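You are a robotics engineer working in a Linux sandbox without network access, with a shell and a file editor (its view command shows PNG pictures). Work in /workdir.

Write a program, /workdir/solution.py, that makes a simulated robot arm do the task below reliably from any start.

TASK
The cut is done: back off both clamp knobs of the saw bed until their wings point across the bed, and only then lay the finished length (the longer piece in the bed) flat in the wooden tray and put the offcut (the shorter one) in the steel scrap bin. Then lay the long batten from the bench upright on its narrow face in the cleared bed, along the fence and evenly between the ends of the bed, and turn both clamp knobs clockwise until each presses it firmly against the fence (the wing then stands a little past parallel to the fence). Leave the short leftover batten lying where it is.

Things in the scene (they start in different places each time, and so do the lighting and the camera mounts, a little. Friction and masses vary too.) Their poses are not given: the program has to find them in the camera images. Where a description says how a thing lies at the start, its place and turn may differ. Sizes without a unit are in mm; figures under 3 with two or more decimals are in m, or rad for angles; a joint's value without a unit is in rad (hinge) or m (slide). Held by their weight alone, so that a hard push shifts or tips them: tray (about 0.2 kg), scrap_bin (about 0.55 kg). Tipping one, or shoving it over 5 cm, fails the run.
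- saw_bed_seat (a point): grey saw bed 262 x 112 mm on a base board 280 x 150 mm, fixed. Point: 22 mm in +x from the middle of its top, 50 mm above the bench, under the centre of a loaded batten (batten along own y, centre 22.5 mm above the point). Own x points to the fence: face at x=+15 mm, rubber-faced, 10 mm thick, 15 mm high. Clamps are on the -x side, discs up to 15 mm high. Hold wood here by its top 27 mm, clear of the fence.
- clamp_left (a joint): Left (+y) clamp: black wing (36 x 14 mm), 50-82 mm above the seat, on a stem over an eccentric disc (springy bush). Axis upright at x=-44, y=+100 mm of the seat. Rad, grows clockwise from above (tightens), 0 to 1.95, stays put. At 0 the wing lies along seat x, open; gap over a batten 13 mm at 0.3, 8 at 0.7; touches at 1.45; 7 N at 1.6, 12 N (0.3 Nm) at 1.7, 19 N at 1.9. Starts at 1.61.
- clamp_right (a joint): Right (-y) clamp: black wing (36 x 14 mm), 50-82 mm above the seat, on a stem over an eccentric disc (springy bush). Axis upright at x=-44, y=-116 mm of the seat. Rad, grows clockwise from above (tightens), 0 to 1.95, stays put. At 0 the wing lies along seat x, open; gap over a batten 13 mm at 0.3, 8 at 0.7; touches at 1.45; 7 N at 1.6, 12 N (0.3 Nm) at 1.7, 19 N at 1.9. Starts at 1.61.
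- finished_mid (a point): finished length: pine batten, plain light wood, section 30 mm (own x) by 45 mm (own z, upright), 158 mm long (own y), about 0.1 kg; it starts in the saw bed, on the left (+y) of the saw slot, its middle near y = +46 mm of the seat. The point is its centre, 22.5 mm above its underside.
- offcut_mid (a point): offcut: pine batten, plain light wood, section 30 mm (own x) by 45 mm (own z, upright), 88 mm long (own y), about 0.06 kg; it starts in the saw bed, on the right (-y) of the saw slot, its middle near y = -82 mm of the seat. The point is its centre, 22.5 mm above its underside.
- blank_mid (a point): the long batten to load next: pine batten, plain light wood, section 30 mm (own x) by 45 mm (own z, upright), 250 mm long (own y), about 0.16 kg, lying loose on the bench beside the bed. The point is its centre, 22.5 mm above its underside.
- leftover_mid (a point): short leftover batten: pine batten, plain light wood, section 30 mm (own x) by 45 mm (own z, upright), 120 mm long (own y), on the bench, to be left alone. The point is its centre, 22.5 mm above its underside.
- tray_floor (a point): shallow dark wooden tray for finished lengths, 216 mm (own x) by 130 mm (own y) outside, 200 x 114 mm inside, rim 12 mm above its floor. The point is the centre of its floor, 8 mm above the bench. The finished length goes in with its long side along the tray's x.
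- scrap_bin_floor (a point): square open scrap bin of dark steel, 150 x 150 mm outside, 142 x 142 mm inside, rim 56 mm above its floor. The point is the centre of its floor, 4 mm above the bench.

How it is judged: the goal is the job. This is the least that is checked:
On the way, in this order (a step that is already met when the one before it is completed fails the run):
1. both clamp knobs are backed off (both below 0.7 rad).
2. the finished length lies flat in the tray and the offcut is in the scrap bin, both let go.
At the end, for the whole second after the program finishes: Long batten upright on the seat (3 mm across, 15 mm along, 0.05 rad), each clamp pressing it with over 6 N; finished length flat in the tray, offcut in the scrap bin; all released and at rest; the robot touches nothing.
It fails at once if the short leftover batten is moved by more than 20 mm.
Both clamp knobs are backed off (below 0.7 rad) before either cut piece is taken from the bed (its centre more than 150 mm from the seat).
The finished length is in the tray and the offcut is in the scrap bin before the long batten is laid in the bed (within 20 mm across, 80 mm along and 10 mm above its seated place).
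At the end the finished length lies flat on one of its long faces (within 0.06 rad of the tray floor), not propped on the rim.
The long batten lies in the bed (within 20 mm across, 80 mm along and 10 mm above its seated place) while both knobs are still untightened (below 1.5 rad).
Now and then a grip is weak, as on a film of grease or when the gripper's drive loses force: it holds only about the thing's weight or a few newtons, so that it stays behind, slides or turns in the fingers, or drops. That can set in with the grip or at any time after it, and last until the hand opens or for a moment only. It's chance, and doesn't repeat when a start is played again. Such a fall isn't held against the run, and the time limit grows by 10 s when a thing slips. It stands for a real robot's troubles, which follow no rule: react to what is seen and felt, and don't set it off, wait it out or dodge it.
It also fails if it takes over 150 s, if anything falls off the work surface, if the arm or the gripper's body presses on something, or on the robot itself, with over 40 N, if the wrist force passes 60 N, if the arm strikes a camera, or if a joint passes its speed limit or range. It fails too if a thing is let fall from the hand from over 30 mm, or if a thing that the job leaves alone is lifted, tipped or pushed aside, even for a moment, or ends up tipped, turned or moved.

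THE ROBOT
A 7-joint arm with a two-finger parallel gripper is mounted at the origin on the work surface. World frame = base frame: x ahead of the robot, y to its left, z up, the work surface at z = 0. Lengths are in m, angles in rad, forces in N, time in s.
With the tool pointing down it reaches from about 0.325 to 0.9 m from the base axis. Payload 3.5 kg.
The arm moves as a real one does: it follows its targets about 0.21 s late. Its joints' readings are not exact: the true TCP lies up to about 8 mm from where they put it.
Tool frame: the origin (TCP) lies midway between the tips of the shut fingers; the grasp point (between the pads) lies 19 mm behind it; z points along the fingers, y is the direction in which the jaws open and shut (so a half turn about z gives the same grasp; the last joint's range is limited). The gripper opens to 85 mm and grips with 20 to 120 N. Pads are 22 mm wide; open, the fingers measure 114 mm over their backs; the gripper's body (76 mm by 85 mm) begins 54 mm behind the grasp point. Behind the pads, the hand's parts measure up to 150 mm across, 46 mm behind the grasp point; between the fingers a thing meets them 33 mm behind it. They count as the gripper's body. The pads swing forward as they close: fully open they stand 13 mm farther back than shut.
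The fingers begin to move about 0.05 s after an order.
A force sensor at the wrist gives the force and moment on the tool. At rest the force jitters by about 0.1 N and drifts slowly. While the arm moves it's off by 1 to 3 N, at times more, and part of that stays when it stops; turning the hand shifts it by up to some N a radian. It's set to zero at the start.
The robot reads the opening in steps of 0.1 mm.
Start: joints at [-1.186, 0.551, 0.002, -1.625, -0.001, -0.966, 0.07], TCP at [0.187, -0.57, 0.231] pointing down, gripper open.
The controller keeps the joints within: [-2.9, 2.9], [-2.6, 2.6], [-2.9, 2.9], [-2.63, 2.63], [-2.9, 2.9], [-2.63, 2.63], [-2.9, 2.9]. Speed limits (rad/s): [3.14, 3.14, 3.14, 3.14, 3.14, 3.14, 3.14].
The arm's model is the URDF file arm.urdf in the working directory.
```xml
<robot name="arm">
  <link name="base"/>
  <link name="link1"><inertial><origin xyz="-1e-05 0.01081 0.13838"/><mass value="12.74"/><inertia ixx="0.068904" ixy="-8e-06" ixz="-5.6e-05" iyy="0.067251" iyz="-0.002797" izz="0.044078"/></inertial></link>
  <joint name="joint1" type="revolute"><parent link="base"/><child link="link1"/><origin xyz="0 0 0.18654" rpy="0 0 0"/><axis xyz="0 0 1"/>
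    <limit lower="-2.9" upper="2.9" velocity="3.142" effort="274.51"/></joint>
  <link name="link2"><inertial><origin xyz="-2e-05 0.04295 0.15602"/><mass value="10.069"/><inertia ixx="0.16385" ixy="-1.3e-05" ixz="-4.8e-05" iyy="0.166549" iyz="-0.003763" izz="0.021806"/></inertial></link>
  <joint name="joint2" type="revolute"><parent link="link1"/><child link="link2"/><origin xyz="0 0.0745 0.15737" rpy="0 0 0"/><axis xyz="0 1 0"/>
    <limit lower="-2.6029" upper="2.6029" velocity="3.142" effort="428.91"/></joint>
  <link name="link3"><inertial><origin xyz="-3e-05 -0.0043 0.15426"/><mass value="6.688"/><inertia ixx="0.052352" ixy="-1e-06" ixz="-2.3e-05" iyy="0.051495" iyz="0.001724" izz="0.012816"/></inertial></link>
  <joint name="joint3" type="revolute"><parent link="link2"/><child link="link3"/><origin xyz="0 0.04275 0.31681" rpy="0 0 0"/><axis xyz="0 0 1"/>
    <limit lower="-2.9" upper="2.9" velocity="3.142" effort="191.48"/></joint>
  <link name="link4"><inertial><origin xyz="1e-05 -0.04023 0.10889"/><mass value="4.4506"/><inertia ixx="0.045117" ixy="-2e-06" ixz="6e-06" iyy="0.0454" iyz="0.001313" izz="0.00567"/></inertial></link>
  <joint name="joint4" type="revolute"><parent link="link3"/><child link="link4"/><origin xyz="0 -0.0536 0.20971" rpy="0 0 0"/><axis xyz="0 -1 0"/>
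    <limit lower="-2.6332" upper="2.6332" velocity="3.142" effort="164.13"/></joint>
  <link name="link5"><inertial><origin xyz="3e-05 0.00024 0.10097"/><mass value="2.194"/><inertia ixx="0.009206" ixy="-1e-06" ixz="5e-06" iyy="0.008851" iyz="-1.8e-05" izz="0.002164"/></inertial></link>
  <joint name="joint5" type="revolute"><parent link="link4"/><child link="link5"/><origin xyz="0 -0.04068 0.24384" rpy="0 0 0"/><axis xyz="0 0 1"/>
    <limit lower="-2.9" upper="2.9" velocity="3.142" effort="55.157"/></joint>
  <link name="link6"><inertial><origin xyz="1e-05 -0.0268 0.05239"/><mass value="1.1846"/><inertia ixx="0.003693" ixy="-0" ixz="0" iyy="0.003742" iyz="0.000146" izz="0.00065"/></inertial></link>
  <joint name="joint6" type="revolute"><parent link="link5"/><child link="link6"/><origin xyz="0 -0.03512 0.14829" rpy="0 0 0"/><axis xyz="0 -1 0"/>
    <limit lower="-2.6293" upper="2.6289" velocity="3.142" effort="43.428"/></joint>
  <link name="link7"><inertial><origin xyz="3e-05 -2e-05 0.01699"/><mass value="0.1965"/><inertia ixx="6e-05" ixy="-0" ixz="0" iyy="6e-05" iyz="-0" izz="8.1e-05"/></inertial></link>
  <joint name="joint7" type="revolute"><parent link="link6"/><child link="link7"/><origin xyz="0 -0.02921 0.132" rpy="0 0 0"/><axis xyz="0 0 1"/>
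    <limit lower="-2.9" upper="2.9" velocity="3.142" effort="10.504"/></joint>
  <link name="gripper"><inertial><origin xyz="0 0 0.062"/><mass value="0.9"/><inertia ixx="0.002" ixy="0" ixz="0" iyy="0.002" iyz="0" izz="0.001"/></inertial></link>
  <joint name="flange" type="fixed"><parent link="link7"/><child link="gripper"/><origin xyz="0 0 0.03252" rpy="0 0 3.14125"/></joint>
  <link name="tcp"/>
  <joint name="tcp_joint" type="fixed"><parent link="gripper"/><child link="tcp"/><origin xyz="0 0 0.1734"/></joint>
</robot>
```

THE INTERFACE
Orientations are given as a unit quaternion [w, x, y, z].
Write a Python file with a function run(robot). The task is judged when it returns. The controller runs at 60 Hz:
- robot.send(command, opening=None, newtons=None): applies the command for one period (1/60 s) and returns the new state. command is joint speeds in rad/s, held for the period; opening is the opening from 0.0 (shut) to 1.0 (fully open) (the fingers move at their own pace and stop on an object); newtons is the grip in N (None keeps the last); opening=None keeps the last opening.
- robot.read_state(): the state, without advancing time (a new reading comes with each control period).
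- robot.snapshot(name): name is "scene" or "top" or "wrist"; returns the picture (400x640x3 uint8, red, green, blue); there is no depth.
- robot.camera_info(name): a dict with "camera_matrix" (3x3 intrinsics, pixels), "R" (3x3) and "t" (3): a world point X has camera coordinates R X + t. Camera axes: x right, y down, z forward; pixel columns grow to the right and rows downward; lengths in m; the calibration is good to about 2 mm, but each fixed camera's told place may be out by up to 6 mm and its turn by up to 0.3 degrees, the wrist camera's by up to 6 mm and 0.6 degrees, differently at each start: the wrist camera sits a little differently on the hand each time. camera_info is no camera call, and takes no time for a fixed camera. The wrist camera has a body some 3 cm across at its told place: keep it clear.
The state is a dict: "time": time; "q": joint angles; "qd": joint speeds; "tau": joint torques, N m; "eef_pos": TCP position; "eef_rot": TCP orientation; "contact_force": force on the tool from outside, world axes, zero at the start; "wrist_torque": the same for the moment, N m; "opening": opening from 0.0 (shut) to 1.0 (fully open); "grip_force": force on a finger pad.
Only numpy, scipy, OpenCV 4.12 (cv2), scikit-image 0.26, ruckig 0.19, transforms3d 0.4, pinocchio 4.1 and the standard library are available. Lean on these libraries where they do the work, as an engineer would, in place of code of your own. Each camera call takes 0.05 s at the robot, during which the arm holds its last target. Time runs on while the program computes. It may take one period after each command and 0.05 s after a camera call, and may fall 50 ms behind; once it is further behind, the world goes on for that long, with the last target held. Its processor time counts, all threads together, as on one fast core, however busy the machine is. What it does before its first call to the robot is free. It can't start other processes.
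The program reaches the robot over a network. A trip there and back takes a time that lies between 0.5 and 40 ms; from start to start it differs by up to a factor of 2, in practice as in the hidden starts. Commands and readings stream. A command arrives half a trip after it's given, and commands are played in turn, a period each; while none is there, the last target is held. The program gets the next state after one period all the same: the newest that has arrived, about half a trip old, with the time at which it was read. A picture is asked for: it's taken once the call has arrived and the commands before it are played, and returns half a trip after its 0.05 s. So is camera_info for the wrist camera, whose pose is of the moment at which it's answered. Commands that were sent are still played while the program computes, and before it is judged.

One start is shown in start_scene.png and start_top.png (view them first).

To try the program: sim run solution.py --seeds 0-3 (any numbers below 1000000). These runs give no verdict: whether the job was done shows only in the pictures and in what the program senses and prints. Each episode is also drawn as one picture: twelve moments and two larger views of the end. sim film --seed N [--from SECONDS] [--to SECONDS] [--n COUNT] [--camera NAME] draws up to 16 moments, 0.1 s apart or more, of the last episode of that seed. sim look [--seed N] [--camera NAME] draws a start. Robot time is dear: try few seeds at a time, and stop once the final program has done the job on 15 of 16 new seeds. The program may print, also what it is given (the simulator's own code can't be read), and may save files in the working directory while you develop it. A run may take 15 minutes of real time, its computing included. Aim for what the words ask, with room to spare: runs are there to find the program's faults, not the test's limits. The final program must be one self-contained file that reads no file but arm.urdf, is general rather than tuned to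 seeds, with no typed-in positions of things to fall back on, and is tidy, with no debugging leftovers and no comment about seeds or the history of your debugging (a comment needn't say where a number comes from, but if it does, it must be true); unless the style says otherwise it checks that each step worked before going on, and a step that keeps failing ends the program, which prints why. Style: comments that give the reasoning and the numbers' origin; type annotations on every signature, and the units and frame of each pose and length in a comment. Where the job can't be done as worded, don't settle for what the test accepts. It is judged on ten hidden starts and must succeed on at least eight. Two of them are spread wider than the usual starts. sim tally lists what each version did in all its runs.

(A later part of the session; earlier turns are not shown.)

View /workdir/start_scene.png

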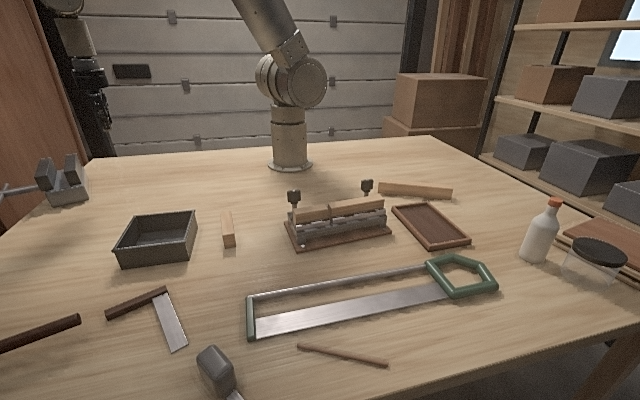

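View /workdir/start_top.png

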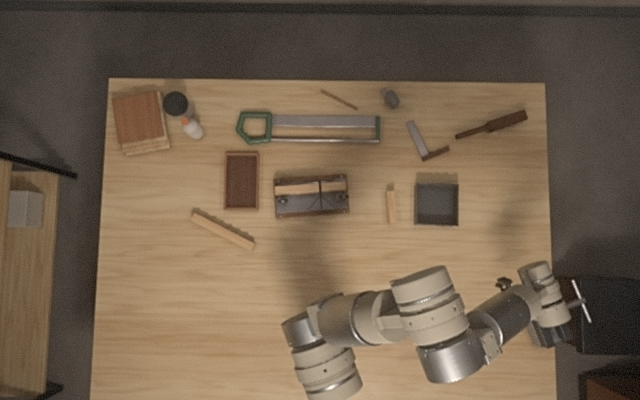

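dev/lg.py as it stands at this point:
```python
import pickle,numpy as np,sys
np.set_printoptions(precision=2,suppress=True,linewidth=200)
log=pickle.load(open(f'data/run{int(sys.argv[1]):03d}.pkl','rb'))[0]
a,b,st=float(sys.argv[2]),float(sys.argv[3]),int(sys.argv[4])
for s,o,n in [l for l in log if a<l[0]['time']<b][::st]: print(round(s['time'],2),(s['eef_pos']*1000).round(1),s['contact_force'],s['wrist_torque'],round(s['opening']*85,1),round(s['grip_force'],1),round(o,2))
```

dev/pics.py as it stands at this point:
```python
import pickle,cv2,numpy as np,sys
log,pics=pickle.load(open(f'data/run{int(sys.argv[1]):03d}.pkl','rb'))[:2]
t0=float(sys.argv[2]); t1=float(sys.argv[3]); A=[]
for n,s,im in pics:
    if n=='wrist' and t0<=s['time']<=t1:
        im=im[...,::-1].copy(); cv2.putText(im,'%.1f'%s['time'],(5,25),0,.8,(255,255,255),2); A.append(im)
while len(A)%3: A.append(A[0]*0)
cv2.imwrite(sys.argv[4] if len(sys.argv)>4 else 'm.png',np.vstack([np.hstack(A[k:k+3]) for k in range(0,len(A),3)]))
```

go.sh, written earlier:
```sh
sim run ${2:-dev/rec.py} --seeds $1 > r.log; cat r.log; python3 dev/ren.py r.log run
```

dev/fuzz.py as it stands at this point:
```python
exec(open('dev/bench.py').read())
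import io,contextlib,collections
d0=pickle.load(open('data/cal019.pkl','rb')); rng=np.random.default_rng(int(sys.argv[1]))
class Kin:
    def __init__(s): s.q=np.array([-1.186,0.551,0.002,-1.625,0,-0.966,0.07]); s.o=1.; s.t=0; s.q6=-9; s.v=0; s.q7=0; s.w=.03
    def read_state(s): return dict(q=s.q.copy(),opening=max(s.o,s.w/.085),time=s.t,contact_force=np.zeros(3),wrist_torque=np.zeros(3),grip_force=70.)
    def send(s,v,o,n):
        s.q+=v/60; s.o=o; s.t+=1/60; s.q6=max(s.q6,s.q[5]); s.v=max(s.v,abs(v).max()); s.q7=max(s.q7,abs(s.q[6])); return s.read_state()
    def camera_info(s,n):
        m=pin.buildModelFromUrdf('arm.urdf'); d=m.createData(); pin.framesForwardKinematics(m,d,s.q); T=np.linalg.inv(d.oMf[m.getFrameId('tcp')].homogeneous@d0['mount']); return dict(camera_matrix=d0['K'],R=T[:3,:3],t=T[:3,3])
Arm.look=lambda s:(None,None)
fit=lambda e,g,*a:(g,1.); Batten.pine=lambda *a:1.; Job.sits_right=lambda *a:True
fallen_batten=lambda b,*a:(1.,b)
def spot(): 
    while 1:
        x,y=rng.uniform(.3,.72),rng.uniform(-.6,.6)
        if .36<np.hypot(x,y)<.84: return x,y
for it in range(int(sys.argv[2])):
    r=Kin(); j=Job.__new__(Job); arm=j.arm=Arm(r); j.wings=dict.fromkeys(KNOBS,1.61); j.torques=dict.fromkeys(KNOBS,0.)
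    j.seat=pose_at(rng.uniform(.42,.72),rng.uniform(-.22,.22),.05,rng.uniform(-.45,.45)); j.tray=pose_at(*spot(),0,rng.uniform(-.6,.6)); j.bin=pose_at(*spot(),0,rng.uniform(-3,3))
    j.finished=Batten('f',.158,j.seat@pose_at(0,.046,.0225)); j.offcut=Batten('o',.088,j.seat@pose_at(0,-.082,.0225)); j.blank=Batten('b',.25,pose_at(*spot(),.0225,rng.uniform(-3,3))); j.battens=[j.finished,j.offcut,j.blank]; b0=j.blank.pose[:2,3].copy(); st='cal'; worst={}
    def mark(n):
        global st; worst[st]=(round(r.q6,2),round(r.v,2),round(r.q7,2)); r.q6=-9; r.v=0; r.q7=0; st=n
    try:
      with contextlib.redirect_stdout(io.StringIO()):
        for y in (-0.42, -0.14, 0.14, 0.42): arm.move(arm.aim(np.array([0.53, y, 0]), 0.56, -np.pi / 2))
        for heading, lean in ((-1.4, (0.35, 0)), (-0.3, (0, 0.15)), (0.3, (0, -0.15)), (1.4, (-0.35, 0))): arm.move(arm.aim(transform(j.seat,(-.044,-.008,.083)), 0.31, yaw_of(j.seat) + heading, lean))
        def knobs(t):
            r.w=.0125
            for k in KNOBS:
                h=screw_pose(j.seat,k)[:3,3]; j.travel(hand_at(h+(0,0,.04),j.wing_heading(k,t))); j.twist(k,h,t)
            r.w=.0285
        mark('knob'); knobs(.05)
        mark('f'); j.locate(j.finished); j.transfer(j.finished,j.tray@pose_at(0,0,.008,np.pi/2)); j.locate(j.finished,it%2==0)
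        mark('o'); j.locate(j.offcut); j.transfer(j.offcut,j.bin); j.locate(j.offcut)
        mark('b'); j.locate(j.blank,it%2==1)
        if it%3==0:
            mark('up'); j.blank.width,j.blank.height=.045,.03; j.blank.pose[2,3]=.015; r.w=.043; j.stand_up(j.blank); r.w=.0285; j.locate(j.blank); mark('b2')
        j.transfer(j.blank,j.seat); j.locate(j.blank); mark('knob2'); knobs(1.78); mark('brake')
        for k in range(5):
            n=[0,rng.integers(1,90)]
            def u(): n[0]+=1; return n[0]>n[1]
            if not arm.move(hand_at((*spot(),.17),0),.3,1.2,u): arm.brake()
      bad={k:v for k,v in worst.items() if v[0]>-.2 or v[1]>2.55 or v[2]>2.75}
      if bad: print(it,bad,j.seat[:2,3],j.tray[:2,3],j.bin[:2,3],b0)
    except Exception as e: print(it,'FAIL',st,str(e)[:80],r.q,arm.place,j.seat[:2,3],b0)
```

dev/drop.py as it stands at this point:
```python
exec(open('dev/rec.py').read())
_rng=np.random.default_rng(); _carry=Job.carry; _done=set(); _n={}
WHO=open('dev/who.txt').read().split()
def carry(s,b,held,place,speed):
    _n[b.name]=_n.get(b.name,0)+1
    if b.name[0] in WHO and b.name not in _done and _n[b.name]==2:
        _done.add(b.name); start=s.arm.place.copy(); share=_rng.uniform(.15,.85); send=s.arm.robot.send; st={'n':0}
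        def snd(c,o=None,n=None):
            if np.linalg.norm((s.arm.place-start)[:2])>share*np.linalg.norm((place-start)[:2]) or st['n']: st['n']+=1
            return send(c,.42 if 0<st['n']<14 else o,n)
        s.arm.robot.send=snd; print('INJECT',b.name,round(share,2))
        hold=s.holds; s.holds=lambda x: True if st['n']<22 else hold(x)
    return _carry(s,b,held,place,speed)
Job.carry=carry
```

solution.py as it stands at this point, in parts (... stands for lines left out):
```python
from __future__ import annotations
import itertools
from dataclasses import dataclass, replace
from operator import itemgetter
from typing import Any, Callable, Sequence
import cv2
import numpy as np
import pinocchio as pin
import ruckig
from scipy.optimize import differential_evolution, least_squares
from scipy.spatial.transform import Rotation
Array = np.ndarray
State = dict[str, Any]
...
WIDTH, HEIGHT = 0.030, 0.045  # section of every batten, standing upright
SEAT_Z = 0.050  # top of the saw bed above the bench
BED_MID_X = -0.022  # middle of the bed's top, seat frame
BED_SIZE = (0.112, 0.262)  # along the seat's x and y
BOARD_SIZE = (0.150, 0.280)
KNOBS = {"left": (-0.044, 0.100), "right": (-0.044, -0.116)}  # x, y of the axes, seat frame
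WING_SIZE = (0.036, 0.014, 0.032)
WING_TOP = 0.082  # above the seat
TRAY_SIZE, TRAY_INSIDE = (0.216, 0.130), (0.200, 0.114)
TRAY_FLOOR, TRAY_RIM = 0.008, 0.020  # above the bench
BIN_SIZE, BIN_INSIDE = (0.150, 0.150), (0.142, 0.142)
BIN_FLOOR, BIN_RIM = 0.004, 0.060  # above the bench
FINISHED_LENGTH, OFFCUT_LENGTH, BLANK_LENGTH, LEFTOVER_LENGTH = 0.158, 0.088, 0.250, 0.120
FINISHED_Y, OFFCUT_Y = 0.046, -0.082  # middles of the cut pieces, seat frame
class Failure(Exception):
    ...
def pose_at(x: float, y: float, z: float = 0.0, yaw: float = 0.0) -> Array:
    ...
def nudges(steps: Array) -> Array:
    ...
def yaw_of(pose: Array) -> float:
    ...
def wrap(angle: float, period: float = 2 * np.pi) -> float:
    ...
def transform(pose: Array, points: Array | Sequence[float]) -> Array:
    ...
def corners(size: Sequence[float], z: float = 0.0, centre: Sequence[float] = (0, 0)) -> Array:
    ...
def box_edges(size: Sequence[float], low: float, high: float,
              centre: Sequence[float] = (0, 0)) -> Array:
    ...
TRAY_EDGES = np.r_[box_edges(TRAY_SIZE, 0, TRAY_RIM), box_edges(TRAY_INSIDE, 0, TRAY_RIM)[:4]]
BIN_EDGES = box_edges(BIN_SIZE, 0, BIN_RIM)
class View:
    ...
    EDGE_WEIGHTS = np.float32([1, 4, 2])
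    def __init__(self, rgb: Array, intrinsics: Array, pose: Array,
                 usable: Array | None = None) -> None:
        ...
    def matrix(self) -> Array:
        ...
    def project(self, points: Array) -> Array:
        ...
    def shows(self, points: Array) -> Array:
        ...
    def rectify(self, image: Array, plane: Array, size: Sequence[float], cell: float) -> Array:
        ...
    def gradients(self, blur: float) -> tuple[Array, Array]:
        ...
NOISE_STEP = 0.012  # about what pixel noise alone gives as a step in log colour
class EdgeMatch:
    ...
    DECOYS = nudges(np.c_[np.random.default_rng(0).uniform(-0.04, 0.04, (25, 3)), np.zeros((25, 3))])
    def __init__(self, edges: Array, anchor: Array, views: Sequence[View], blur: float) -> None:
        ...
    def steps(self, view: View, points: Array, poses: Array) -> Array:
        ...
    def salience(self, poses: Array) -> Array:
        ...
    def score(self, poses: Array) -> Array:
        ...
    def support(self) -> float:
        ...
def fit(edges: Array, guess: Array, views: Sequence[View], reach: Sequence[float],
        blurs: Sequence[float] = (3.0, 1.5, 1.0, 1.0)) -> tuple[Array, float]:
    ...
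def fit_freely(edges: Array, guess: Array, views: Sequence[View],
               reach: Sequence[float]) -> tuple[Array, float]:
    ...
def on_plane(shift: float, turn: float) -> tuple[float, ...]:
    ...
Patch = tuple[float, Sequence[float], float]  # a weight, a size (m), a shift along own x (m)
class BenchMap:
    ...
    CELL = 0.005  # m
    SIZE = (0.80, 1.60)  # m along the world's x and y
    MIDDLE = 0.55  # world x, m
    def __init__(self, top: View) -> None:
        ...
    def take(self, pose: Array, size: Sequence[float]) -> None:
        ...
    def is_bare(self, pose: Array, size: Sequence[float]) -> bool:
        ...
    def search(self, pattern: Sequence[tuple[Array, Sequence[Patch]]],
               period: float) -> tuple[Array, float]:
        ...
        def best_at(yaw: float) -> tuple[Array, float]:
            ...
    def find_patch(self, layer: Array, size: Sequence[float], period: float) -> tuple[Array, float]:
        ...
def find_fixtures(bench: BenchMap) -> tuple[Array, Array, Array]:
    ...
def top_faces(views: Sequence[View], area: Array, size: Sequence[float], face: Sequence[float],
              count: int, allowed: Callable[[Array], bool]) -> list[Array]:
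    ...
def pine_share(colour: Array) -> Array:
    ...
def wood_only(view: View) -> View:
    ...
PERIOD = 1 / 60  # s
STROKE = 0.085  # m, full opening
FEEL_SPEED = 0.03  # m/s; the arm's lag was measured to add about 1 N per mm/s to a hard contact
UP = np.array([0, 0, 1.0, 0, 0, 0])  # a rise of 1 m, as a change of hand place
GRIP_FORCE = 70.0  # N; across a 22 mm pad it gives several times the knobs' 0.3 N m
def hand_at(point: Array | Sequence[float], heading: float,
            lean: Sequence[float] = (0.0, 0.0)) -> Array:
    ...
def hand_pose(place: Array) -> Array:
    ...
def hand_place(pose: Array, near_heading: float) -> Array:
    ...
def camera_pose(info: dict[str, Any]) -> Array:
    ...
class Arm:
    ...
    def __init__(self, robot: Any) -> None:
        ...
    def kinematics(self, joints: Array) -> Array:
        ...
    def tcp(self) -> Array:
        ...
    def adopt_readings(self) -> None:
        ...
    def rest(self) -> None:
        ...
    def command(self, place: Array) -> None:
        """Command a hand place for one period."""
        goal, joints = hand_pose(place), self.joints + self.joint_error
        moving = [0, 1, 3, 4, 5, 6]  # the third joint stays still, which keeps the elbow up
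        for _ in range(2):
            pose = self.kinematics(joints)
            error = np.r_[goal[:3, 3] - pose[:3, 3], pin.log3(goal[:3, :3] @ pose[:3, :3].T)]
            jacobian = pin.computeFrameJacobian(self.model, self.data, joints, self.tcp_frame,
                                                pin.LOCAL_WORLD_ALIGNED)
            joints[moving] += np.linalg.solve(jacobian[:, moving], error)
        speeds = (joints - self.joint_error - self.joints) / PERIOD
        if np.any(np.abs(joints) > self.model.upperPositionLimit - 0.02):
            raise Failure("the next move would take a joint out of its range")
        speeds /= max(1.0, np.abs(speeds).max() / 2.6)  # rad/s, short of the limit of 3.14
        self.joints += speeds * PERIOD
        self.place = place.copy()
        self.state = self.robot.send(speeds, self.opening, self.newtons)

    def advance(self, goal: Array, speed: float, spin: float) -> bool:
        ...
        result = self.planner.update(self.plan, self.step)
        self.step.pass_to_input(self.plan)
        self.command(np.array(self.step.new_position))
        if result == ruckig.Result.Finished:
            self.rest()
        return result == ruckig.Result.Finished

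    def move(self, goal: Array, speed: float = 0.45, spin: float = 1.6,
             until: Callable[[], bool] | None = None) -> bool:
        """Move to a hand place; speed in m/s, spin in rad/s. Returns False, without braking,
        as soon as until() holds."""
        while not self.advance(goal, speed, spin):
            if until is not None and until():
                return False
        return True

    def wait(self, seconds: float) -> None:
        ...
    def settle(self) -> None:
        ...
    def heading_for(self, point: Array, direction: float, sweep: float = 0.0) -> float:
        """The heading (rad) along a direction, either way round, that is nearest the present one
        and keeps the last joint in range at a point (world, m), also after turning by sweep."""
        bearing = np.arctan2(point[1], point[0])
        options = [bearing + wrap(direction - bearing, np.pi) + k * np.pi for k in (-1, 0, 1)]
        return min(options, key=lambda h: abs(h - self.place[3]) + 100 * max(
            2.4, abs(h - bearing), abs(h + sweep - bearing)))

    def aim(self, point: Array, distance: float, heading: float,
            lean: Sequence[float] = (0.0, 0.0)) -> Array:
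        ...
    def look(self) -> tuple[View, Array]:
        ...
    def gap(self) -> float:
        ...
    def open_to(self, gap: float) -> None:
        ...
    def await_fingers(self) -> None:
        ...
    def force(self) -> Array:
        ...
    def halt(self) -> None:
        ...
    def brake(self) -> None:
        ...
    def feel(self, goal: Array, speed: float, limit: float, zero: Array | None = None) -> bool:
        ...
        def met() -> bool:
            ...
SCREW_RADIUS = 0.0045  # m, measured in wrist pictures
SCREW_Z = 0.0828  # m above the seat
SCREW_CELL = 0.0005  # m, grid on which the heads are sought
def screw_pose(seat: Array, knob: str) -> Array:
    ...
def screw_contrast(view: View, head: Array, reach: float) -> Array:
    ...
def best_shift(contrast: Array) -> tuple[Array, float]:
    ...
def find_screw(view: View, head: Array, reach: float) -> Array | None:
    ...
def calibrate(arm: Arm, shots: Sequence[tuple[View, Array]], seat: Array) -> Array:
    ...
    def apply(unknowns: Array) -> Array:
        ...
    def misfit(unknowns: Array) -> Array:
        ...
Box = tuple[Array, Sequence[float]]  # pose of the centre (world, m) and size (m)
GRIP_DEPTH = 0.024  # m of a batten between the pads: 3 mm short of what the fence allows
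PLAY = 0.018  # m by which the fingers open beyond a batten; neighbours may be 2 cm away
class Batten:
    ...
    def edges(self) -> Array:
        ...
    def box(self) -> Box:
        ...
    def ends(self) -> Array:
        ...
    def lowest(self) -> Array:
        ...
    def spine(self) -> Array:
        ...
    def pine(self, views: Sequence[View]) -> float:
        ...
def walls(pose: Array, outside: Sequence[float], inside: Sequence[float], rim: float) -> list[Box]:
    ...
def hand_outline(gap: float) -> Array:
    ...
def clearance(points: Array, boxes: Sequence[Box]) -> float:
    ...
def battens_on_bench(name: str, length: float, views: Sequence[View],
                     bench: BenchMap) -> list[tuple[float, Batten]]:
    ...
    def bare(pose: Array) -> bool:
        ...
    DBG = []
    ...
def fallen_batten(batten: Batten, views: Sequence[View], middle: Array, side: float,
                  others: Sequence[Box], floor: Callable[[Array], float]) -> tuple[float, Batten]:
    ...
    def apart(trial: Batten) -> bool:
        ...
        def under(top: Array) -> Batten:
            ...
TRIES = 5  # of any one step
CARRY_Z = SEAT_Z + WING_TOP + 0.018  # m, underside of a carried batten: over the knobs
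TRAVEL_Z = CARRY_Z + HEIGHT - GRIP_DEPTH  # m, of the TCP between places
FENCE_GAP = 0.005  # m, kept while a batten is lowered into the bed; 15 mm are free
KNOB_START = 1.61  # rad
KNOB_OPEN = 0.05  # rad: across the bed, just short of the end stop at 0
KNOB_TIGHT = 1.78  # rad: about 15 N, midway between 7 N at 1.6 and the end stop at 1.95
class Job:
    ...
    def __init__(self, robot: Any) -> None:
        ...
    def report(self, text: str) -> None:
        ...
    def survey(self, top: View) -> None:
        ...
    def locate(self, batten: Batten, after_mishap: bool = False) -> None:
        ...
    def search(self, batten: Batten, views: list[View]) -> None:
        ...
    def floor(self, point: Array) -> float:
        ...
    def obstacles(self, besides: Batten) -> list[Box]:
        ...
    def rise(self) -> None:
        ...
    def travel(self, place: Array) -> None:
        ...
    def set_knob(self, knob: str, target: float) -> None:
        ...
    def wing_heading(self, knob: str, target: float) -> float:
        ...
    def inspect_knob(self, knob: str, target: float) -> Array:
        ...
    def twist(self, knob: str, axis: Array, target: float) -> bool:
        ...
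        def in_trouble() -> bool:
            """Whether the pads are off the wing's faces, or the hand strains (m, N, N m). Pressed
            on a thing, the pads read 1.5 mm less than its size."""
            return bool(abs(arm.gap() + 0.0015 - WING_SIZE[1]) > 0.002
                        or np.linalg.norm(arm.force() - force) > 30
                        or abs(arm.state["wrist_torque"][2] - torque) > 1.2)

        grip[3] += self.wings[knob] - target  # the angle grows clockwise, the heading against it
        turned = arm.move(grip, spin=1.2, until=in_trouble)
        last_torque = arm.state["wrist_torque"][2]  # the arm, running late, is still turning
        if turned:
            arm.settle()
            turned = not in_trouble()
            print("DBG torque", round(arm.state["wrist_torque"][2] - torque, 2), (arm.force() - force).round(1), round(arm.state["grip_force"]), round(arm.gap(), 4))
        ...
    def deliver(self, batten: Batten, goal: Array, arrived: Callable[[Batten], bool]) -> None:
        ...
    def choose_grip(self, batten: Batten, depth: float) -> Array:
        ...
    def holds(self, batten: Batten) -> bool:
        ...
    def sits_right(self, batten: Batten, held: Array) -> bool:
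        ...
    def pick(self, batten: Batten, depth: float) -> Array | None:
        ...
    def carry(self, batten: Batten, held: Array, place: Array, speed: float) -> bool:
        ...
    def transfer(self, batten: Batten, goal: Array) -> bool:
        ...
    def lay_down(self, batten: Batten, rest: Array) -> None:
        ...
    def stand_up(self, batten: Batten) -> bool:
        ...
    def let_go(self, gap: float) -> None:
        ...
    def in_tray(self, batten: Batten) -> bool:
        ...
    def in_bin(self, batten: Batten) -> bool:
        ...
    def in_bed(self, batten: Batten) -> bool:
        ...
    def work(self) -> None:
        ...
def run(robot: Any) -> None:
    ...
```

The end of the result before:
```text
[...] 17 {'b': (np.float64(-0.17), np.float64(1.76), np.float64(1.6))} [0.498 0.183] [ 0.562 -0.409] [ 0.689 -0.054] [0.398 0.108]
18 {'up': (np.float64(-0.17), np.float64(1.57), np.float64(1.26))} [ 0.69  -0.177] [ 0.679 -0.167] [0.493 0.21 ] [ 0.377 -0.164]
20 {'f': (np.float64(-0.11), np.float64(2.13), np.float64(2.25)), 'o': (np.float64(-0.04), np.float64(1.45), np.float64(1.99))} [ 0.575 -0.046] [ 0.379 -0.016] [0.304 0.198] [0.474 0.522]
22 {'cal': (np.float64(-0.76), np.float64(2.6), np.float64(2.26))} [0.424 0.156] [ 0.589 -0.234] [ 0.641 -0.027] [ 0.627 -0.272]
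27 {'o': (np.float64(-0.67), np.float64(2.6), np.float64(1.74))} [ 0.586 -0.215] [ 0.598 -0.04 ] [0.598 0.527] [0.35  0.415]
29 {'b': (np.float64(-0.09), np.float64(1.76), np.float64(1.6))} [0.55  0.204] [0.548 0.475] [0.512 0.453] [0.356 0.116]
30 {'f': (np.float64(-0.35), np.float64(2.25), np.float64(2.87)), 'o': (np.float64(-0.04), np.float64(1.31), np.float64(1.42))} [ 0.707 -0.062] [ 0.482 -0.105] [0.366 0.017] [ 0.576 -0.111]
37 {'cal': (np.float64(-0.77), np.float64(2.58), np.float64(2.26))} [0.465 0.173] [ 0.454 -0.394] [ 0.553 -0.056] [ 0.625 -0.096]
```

```bash
cd /workdir; python3 - <<'E'
exec(open('dev/ed.py').read())
sub('''        moving = [0, 1, 3, 4, 5, 6]  # the third joint stays still, which keeps the elbow up
''','''        # The spare degree of freedom keeps the third joint near zero, and so the elbow up. A weaker
        # pull on the fifth lets the elbow take over where the wrist straightens, near the base.
        posture = np.eye(7)[[2, 4]] * [[1e-3], [1e-4]]
''')
sub("            joints[moving] += np.linalg.solve(jacobian[:, moving], error)","            joints += np.linalg.lstsq(np.r_[jacobian, posture], np.r_[error, -posture @ joints])[0]")
sub('''        return min(options, key=lambda h: abs(h - self.place[3]) + 100 * max(
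            2.4, abs(h - bearing), abs(h + sweep - bearing)))''','''        # Of the joint's 2.9 rad, leaning the hand can use up 0.6; a knob is turned upright.
        limit = 2.45 if abs(sweep) > 0.5 else 2.15
        return min(options, key=lambda h: abs(h - self.place[3]) + 100 * max(
            limit, abs(h - bearing), abs(h + sweep - bearing)))''')
sub("spin: float = 1.6","spin: float = 1.5")
save()
E
sed -i 's/s.q6=max(s.q6,s.q\[5\])/s.q6=max(s.q6,abs(s.q[2]))/; s/v\[0\]>-.2 or/v[0]>.15 or/; s/if .36<np.hypot/if .335<np.hypot/; s/r.q6,2),round(r.v,2),round(r.q7,2))/float(r.q6),2),round(float(r.v),2),round(float(r.q7),2))/; s/j=Job.__new__(Job); arm=j.arm=Arm(r);/j=Job.__new__(Job); arm=j.arm=Arm(r); arm.joint_error=rng.normal(0,.003,7); arm.adopt_readings();/' dev/fuzz.py
for k in 1 2 3 4; do python3 dev/fuzz.py $k 40 > fz$k & done; wait; cat fz?
```

```text
5 {'b': (0.0, 2.6, 2.14)} [ 0.513 -0.046] [0.385 0.586] [0.451 0.17 ] [0.46  0.005]
7 {'o': (0.0, 2.6, 2.23)} [ 0.434 -0.143] [ 0.526 -0.059] [0.701 0.356] [ 0.309 -0.458]
9 {'b': (0.0, 2.6, 2.39)} [0.709 0.064] [0.447 0.306] [ 0.37  -0.267] [ 0.534 -0.001]
5 {'o': (0.0, 2.6, 1.92)} [ 0.5   -0.106] [0.424 0.181] [0.364 0.022] [0.507 0.496]
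7 {'o': (0.01, 2.6, 2.01)} [ 0.568 -0.113] [0.478 0.191] [0.448 0.174] [0.695 0.141]
5 {'o': (0.0, 2.6, 2.18)} [ 0.618 -0.183] [0.308 0.213] [0.505 0.52 ] [ 0.705 -0.398]
13 {'b': (0.0, 2.6, 2.08)} [0.597 0.159] [0.404 0.353] [0.412 0.094] [ 0.663 -0.056]
21 {'b': (0.0, 2.6, 2.04)} [0.44  0.203] [ 0.315 -0.364] [0.703 0.014] [ 0.484 -0.198]
32 {'cal': (0.0, 2.6, 2.26)} [0.501 0.205] [ 0.488 -0.433] [ 0.71 -0.  ] [0.407 0.368]
35 {'o': (0.0, 2.6, 2.15)} [0.509 0.206] [ 0.516 -0.24 ] [0.6   0.582] [0.568 0.073]
```

```bash
cd /workdir; sed -i "s/st\['n'\]<22/st['n']<18/; s/_rng.uniform(.15,.85)/_rng.uniform(.1,.95)/" dev/drop.py; echo "f l" > dev/who.txt; time bash dev/go.sh 16-19 dev/drop.py | grep -v -e "DBG knob" -e "DBG grip \[0.01 0.   0" -e "DBG long" -e "DBG left" -e "DBG torque"
```

```text
seed 16: stopped at 160.01 s: out of time (160.01 s, 14.14 s of it while the program computed)
  peaks (forces smoothed over 0.04 s; joint_speed as a share of its limit): {'wrist_N': 15.91, 'joint_speed': 0.64}
  printed:
    [0.3  0.05 0.34 0.1  0.44 0.2  0.15 0.2  0.19 0.27 0.18] [ 0.7 -2.4  1.8  4.4 -2.5  0.7 -0.2 -2.7 -2.2  1.  -1.2  0.8  0.4  2.6
     10.4 11.1]
     27.4 s  the left knob is seen at 0.06 rad
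     35.7 s  the right knob is seen at 0.07 rad
    DBG locate finished length 0.94 1.0 [-0.1  0.2  0. ]
    DBG inhand 0.0 [-0.2 -0.  -2. ] 0.066 72.2 0.0285
    INJECT finished length 0.95
    DBG inhand -0.25 [ 0.8 -0.6 -5.7] 0.22 0.0 0.0
     46.1 s  the finished length is not square in the fingers
    DBG contact 141.9
    DBG locate finished length 0.45 0.08 [ 1.3 -2.   0. ]
    DBG   fallen 0.78 0.045 [0.53  0.389 0.029] [-0.39  0.01]
    DBG   fallen 0.62 0.045 [0.529 0.395 0.023] [0. 0.]
    DBG   fallen 0.6 0.03 [0.531 0.403 0.026] [0.11 0.02]
    DBG   fallen 0.59 0.03 [0.531 0.4   0.03 ] [0. 0.]
    DBG   fallen 0.58 0.03 [0.53  0.395 0.02 ] [-0.21  0.01]
     51.4 s  the finished length is found 0.042 m from where it was expected
    DBG inhand 0.1 [ 1.   0.  -5.2] 0.019 67.4 0.0482
     60.7 s  the finished length is not square in the fingers
    DBG contact 7.6
    DBG pressed 7.7
    DBG locate finished length 0.84 1.0 [7.3 0.  0. ]
    DBG   fallen 0.86 0.045 [0.537 0.426 0.023] [0. 0.]
    DBG   fallen 0.77 0.045 [0.537 0.426 0.023] [ 0.07 -0.  ]
    DBG   fallen 0.77 0.045 [0.537 0.426 0.023] [ 0.07 -0.  ]
    DBG   fallen 0.65 0.03 [0.537 0.425 0.025] [-0.36 -0.01]
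    DBG   fallen 0.63 0.03 [0.539 0.419 0.03 ] [0. 0.]
     72.8 s  the finished length is found 0.008 m from where it was expected
     72.8 s  the finished length is seen in place
    DBG locate offcut 0.93 1.0 [0.  0.2 0. ]
    DBG grip [ 0.0098 -0.0029  0.    ]
    DBG inhand 0.01 [-0.2 -0.2 -2.5] 0.073 72.2 0.0285
    DBG inhand 0.02 [-0.1 -0.  -2.8] 0.075 72.2 0.0285
    DBG contact 0.2
    DBG locate offcut 0.95 1.0 [-0.2 -0.   0. ]
     91.3 s  the offcut is seen in place
    DBG locate long batten 0.78 1.0 [0.6 0.4 0. ]
    DBG inhand 0.35 [ -0.3  -0.7 -19.5] -0.115 7.1 0.0295
     99.8 s  the grip on the long batten did not hold
    DBG locate long batten 0.81 1.0 [0.2 0.7 0. ]
    DBG   fallen 0.78 0.03 [ 0.489 -0.325  0.022] [0. 0.]
    DBG   fallen 0.67 0.03 [ 0.487 -0.324  0.02 ] [-0.  0.]
    DBG   fallen 0.65 0.03 [ 0.487 -0.323  0.025] [-0.01 -0.03]
    DBG   fallen 0.46 0.03 [ 0.498 -0.298  0.024] [-0.1  -0.14]
    DBG   fallen 0.45 0.045 [ 0.491 -0.321  0.027] [-0.26 -0.17]
    106.0 s  the long batten is found 0.001 m from where it was expected
    DBG inhand 0.02 [ 0.1 -0.  -0.6] -0.086 70.9 0.0285
    INJECT long batten 0.32
    116.3 s  the long batten fell out of the hand
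    DBG locate long batten 0.19 0.44 [-17.2   5.8   0. ]
    DBG   fallen 0.84 0.045 [ 0.418 -0.329  0.015] [0. 0.]
    DBG   fallen 0.84 0.045 [ 0.417 -0.329  0.015] [0. 0.]
    DBG   fallen 0.71 0.045 [ 0.417 -0.33   0.013] [-0.07  0.01]
    DBG   fallen 0.7 0.045 [ 0.417 -0.33   0.018] [-0.08 -0.03]
    DBG   fallen 0.67 0.045 [ 0.416 -0.329  0.018] [-0.07  0.  ]
    121.5 s  the long batten is found 0.151 m from where it was expected
    121.5 s  the long batten lies on a wide face and must be stood up
    DBG inhand 0.0 [ 0.5 -0.1 -1.3] 0.005 71.1 0.0423
    DBG edge 0.9
    DBG locate long batten 0.84 1.0 [-1.9  0.6  0. ]
    DBG inhand 0.03 [-0.  -0.  -3.2] 0.094 69.6 0.0285
    DBG inhand 0.0 [-0.1 -0.1 -3. ] 0.034 69.6 0.0285
    DBG contact 0.3
    DBG locate long batten 0.86 1.0 [0.2 1.1 0. ]
    157.3 s  the long batten is seen in place
    data/run_1799216153605234828.pkl
seed 17: stopped at 106.44 s: the force at the wrist passed 60 N (106.44 s, 9.67 s of it while the program computed)
  peaks (forces smoothed over 0.04 s; joint_speed as a share of its limit): {'wrist_N': 61.16, 'joint_speed': 0.59}
  printed:
    [0.11 0.05 0.14 0.1  0.17 0.14 0.18 0.08 0.07 0.04] [ 0.4  3.1  3.9  0.5 -2.8 -1.7  0.1 -2.3 -0.4  1.7 -1.5  0.7 -0.2  7.8
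     -2.8 -6. ]
     26.8 s  the left knob is seen at 0.06 rad
     35.0 s  the right knob is seen at 0.05 rad
    DBG locate finished length 0.82 1.0 [0.  1.3 0. ]
    DBG inhand 0.01 [-0.5 -0.   0.2] 0.038 72.4 0.0285
    INJECT finished length 0.52
     44.1 s  the finished length fell out of the hand
    DBG locate finished length 0.23 0.91 [-8.8 -2.1  0. ]
    DBG   fallen 0.88 0.045 [0.45  0.212 0.015] [0. 0.]
    DBG   fallen 0.76 0.045 [0.451 0.212 0.018] [ 0.04 -0.  ]
    DBG   fallen 0.76 0.045 [0.449 0.212 0.012] [-0.01  0.02]
    DBG   fallen 0.68 0.03 [0.46  0.215 0.022] [0. 0.]
    DBG   fallen 0.63 0.03 [0.455 0.215 0.008] [-0.06 -0.  ]
     49.0 s  the finished length is found 0.113 m from where it was expected
    DBG inhand 0.01 [-0.9 -0.1 -0.8] 0.009 73.0 0.0434
    DBG inhand 0.05 [-1.6  0.2  5.7] -0.103 73.0 0.0434
    DBG contact 0.4
    DBG locate finished length 0.82 0.99 [-0.3  0.9  0. ]
     66.2 s  the finished length is seen in place
    DBG locate offcut 0.93 1.0 [-0.4 -2.2  0. ]
    DBG grip [ 0.0097 -0.0058  0.    ]
    DBG inhand 0.02 [-0.6 -0.  -1. ] 0.054 72.3 0.0285
    DBG inhand 0.0 [-0.4  0.1 -2. ] 0.159 72.3 0.0285
    DBG contact 0.1
    DBG locate offcut 0.97 1.0 [-0.2 -0.4  0. ]
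     82.5 s  the offcut is seen in place
    DBG locate long batten 0.66 0.91 [0.4 1.9 0. ]
    DBG inhand 0.03 [-1.2 -0.   1.2] -0.103 72.1 0.0285
    INJECT long batten 0.86
    DBG inhand -0.0 [-0.6 -0.2 -3.2] 0.124 0.0 0.0
     93.3 s  the long batten is not square in the fingers
    DBG contact 99.9
    DBG locate long batten 0.38 0.1 [13.9 -1.3  0. ]
    DBG   fallen 0.77 0.03 [ 0.583 -0.006  0.073] [0. 0.]
    DBG   fallen 0.68 0.03 [ 0.583 -0.005  0.073] [-0.01  0.02]
    DBG   fallen 0.47 0.03 [0.585 0.015 0.073] [0. 0.]
    DBG   fallen 0.44 0.03 [0.589 0.057 0.073] [0. 0.]
    DBG   fallen 0.43 0.03 [ 0.762 -0.026  0.022] [0. 0.]
     98.0 s  the long batten is found 0.040 m from where it was expected
    DBG inhand 0.03 [-0.7  0.2  0.6] -0.109 71.4 0.0284
    data/run_1799216097421620572.pkl
seed 18: stopped at 150.01 s: out of time (150.01 s, 9.14 s of it while the program computed)
  peaks (forces smoothed over 0.04 s; joint_speed as a share of its limit): {'wrist_N': 28.52, 'joint_speed': 0.65}
  printed:
    [0.03 0.05 0.06 0.07 0.11 0.09 0.09 0.18 0.13 0.18 0.12] [-1.4 -3.4  2.4  1.8  0.1 -1.2 -0.1 -2.3 -1.8  1.4 -1.4  0.3 -0.4 -4.7
     -0.7 22. ]
     26.8 s  the left knob is seen at 0.04 rad
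     34.9 s  the right knob is seen at 0.08 rad
    DBG locate finished length 0.95 1.0 [-0.2  1.5  0. ]
    DBG inhand 0.0 [0.1 0.  1.4] -0.003 72.4 0.0285
    INJECT finished length 0.24
     43.6 s  the finished length fell out of the hand
    DBG locate finished length 0.53 0.44 [ -7.6 -17.3   0. ]
    DBG   fallen 0.66 0.045 [0.364 0.043 0.021] [ 0.17 -0.03]
    DBG   fallen 0.63 0.045 [0.364 0.044 0.022] [ 0.14 -0.03]
    DBG   fallen 0.58 0.03 [0.362 0.037 0.022] [0. 0.]
    DBG   fallen 0.56 0.03 [ 0.732 -0.07   0.022] [0. 0.]
    DBG   fallen 0.56 0.045 [ 0.74  -0.063  0.015] [0. 0.]
     48.4 s  the finished length is found 0.210 m from where it was expected
    DBG inhand 0.14 [ -2.   -1.4 -19.3] -0.087 72.0 0.043
     59.5 s  the finished length is not square in the fingers
    DBG contact 6.8
    DBG pressed 6.8
    DBG locate finished length 0.93 1.0 [-1.1 -1.1  0. ]
     68.5 s  the finished length is seen in place
    DBG locate offcut 0.88 1.0 [-1.6 -0.7  0. ]
    DBG grip [0.0097 0.0058 0.    ]
    DBG inhand 0.01 [-0.  -0.1 -2.7] 0.108 71.5 0.0285
    DBG inhand -0.01 [-0.  -0.1 -3.2] 0.092 71.5 0.0285
    DBG contact 0.3
    DBG locate offcut 0.96 1.0 [-0.3 -0.4  0. ]
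     85.3 s  the offcut is seen in place
    DBG locate long batten 0.71 1.0 [0.6 0.7 0. ]
    DBG inhand 0.01 [-0.3 -0.  -1.1] -0.001 71.4 0.0285
    INJECT long batten 0.13
     93.9 s  the long batten fell out of the hand
    DBG locate long batten 0.15 0.81 [ 11.2 -23.8   0. ]
    DBG   fallen 0.79 0.045 [0.496 0.314 0.015] [0. 0.]
    DBG   fallen 0.69 0.045 [0.496 0.315 0.017] [0.02 0.07]
    DBG   fallen 0.68 0.045 [0.495 0.314 0.011] [-0. -0.]
    DBG   fallen 0.68 0.045 [0.495 0.314 0.01 ] [-0. -0.]
    DBG   fallen 0.63 0.045 [0.495 0.316 0.015] [0. 0.]
     99.4 s  the long batten is found 0.085 m from where it was expected
     99.4 s  the long batten lies on a wide face and must be stood up
    DBG inhand 0.03 [-0.1  0.  -5.1] 0.027 71.1 0.0421
    DBG edge -1.0
    DBG locate long batten 0.82 1.0 [ 3.1 -1.3  0. ]
    DBG inhand 0.02 [-0.2 -0.2 -0.4] -0.008 69.7 0.0285
    DBG inhand 0.01 [ 0.7 -0.5 12.8] 0.013 69.6 0.0285
    DBG contact 0.5
    DBG locate long batten 0.89 1.0 [0.  1.1 0. ]
    135.5 s  the long batten is seen in place
    146.6 s  the left knob is seen at 1.79 rad
    data/run_1799216132359411661.pkl
seed 19: ran (96.48 s, 16.01 s of it while the program computed)
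  peaks (forces smoothed over 0.04 s; joint_speed as a share of its limit): {'wrist_N': 31.47, 'joint_speed': 0.61}
  printed:
    [0.04 0.29 0.03 0.24 0.01 0.16 0.27 0.32 0.2  0.16 0.1 ] [ 2.2 -1.2 -0.9 -4.6  1.5 -2.   0.1 -1.7 -3.1  2.1 -1.4  0.4 -0.5 -5.7
     -6.3 -5.7]
     26.6 s  the left knob is seen at 0.06 rad
     34.8 s  the right knob is seen at 0.06 rad
    DBG locate finished length 0.93 1.0 [-0.4  2.2  0. ]
    DBG inhand 0.01 [-0.6 -0.3  0.8] 0.068 72.5 0.0285
    INJECT finished length 0.29
     43.5 s  the finished length fell out of the hand
    DBG locate finished length 0.35 0.65 [ 1.1 -3.1  0. ]
    DBG   fallen 0.88 0.045 [0.523 0.187 0.015] [0. 0.]
    DBG   fallen 0.75 0.045 [0.521 0.188 0.011] [ 0.13 -0.03]
    DBG   fallen 0.71 0.045 [0.521 0.187 0.017] [0.13 0.01]
    DBG   fallen 0.59 0.03 [0.531 0.189 0.022] [0. 0.]
    DBG   fallen 0.52 0.045 [0.525 0.19  0.048] [0.12 0.46]
     48.3 s  the finished length is found 0.050 m from where it was expected
    DBG grip [-0.0067 -0.045   0.    ]
     53.9 s  the fingers met something on the way to the finished length
    DBG locate finished length 0.91 1.0 [ 0.2 -0.6  0. ]
    DBG   fallen 0.83 0.045 [0.522 0.187 0.015] [0. 0.]
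    DBG   fallen 0.73 0.045 [0.522 0.188 0.017] [ 0.03 -0.04]
    DBG   fallen 0.73 0.045 [0.522 0.188 0.017] [ 0.03 -0.04]
    DBG   fallen 0.71 0.045 [0.523 0.187 0.013] [-0.02  0.01]
    DBG   fallen 0.53 0.03 [0.515 0.191 0.022] [0. 0.]
     59.2 s  the finished length is found 0.000 m from where it was expected
    DBG grip [-0.007 -0.045  0.   ]
     64.9 s  the fingers met something on the way to the finished length
    DBG locate finished length 0.9 1.0 [ 0.  -0.6  0. ]
    DBG   fallen 0.84 0.045 [0.523 0.187 0.015] [0. 0.]
    DBG   fallen 0.74 0.045 [0.522 0.188 0.017] [ 0.02 -0.06]
    DBG   fallen 0.72 0.045 [0.522 0.188 0.018] [ 0.   -0.06]
    DBG   fallen 0.59 0.045 [0.526 0.187 0.014] [-0.21 -0.01]
    DBG   fallen 0.54 0.03 [0.515 0.191 0.022] [0. 0.]
     70.2 s  the finished length is found 0.000 m from where it was expected
    DBG grip [-0.0067 -0.04    0.    ]
     76.5 s  the fingers met something on the way to the finished length
    DBG locate finished length 0.91 1.0 [ 0.2 -0.6  0. ]
    DBG   fallen 0.84 0.045 [0.522 0.187 0.015] [0. 0.]
    DBG   fallen 0.73 0.045 [0.522 0.188 0.017] [ 0.03 -0.04]
    DBG   fallen 0.72 0.045 [0.523 0.187 0.013] [-0.02  0.01]
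    DBG   fallen 0.54 0.03 [0.515 0.191 0.022] [0. 0.]
    DBG   fallen 0.5 0.03 [0.521 0.187 0.008] [-0.3   0.02]
     81.9 s  the finished length is found 0.000 m from where it was expected
    DBG grip [-0.0069 -0.045   0.    ]
     87.2 s  the fingers met something on the way to the finished length
    DBG locate finished length 0.89 1.0 [-0.1 -0.4  0. ]
    DBG   fallen 0.84 0.045 [0.522 0.187 0.015] [0. 0.]
    DBG   fallen 0.75 0.045 [0.522 0.188 0.017] [ 0.03 -0.06]
    DBG   fallen 0.75 0.045 [0.522 0.188 0.017] [ 0.03 -0.05]
    DBG   fallen 0.73 0.045 [0.523 0.187 0.013] [-0.02 -0.  ]
    DBG   fallen 0.54 0.03 [0.515 0.191 0.022] [0. 0.]
     92.5 s  the finished length is found 0.000 m from where it was expected
    Stopped: the finished length is not in place after 5 tries.
    data/run_1799216088129358836.pkl
seed 16 drawn, picture: /workdir/pics/film_59_16.png
seed 17 drawn, picture: /workdir/pics/film_59_17.png
seed 18 drawn, picture: /workdir/pics/film_59_18.png
seed 19 drawn, picture: /workdir/pics/film_59_19.png
4 run

real	2m48.314s
user	0m0.051s
sys	0m0.003s
```

```bash
cd /workdir; python3 dev/lg.py 17 103.5 107 8; python3 dev/pics.py 17 94 107; python3 dev/pics.py 19 45 49 m2.png
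```

View /workdir/m.png

View /workdir/m2.png

```text
103.51 [580.7  -5.3 100.2] [ 0.17 -2.37  0.04] [ 0.1  -0.02 -0.08] 48.0 0.0 0.56
103.64 [580.5  -5.3  96.2] [-0.12 -2.92  0.01] [ 0.11 -0.01 -0.09] 48.0 0.0 0.56
103.78 [580.6  -5.3  92.3] [ 0.09 -2.79 -0.02] [ 0.11 -0.02 -0.09] 48.0 0.0 0.56
103.91 [580.6  -5.3  88.4] [ 0.39 -2.49  0.07] [ 0.11 -0.01 -0.09] 48.0 0.0 0.56
104.04 [580.6  -5.3  84.4] [ 0.13 -2.26  0.18] [ 0.11 -0.01 -0.09] 48.0 0.0 0.56
104.17 [580.6  -5.3  80.4] [ 0.37 -2.58  0.03] [ 0.1  -0.01 -0.07] 48.0 0.0 0.56
104.31 [580.6  -5.3  76.5] [ 0.09 -2.31  0.17] [ 0.11 -0.02 -0.09] 48.0 0.0 0.56
104.44 [580.5  -5.4  72.5] [ 0.22 -2.41  0.45] [ 0.1  -0.03 -0.09] 48.0 0.0 0.56
104.58 [580.3  -5.4  69.8] [-0.   -2.45  0.05] [ 0.11 -0.01 -0.09] 48.0 0.0 0.56
104.71 [580.5  -5.4  69.3] [ 0.01 -2.31 -0.07] [ 0.1  -0.02 -0.09] 48.0 0.0 0.56
104.84 [580.6  -5.4  69.3] [ 0.04 -2.4   0.01] [ 0.11 -0.03 -0.08] 48.0 0.0 0.0
104.97 [580.6  -5.4  69.2] [ 0.15 -2.46 -0.04] [ 0.11 -0.02 -0.09] 36.1 0.0 0.0
105.11 [581.1  -5.3  69.4] [ 0.6  -1.84  6.61] [ 0.2   0.32 -0.09] 28.5 70.5 0.0
105.24 [581.1  -5.3  69.4] [-0.01 -1.37  4.92] [ 0.31  0.1  -0.08] 28.5 70.3 0.0
105.38 [581.1  -5.3  69.4] [ 0.46 -1.74  3.79] [ 0.22 -0.01 -0.09] 28.5 70.2 0.0
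105.51 [580.4  -5.3  72.5] [ 3.99 -2.3  -2.97] [ 0.06 -0.82 -0.34] 28.5 69.4 0.0
105.64 [579.5  -4.7  80.1] [  4.56  -0.59 -16.9 ] [-0.34 -1.06 -0.4 ] 28.4 72.9 0.0
105.78 [579.5  -4.8  84.7] [  5.99  -1.81 -32.06] [-0.89 -1.53 -0.39] 28.4 71.2 0.0
105.91 [579.5  -4.5  85.6] [  6.43  -0.51 -34.19] [-0.38 -1.64 -0.33] 28.4 71.5 0.0
106.17 [579.4  -4.5  85.7] [  7.15  -1.38 -35.91] [-0.6  -1.79 -0.37] 28.4 71.5 0.0
106.31 [579.4  -4.4  85.9] [  8.    -1.35 -39.04] [-0.65 -1.99 -0.39] 28.4 71.6 0.0
```

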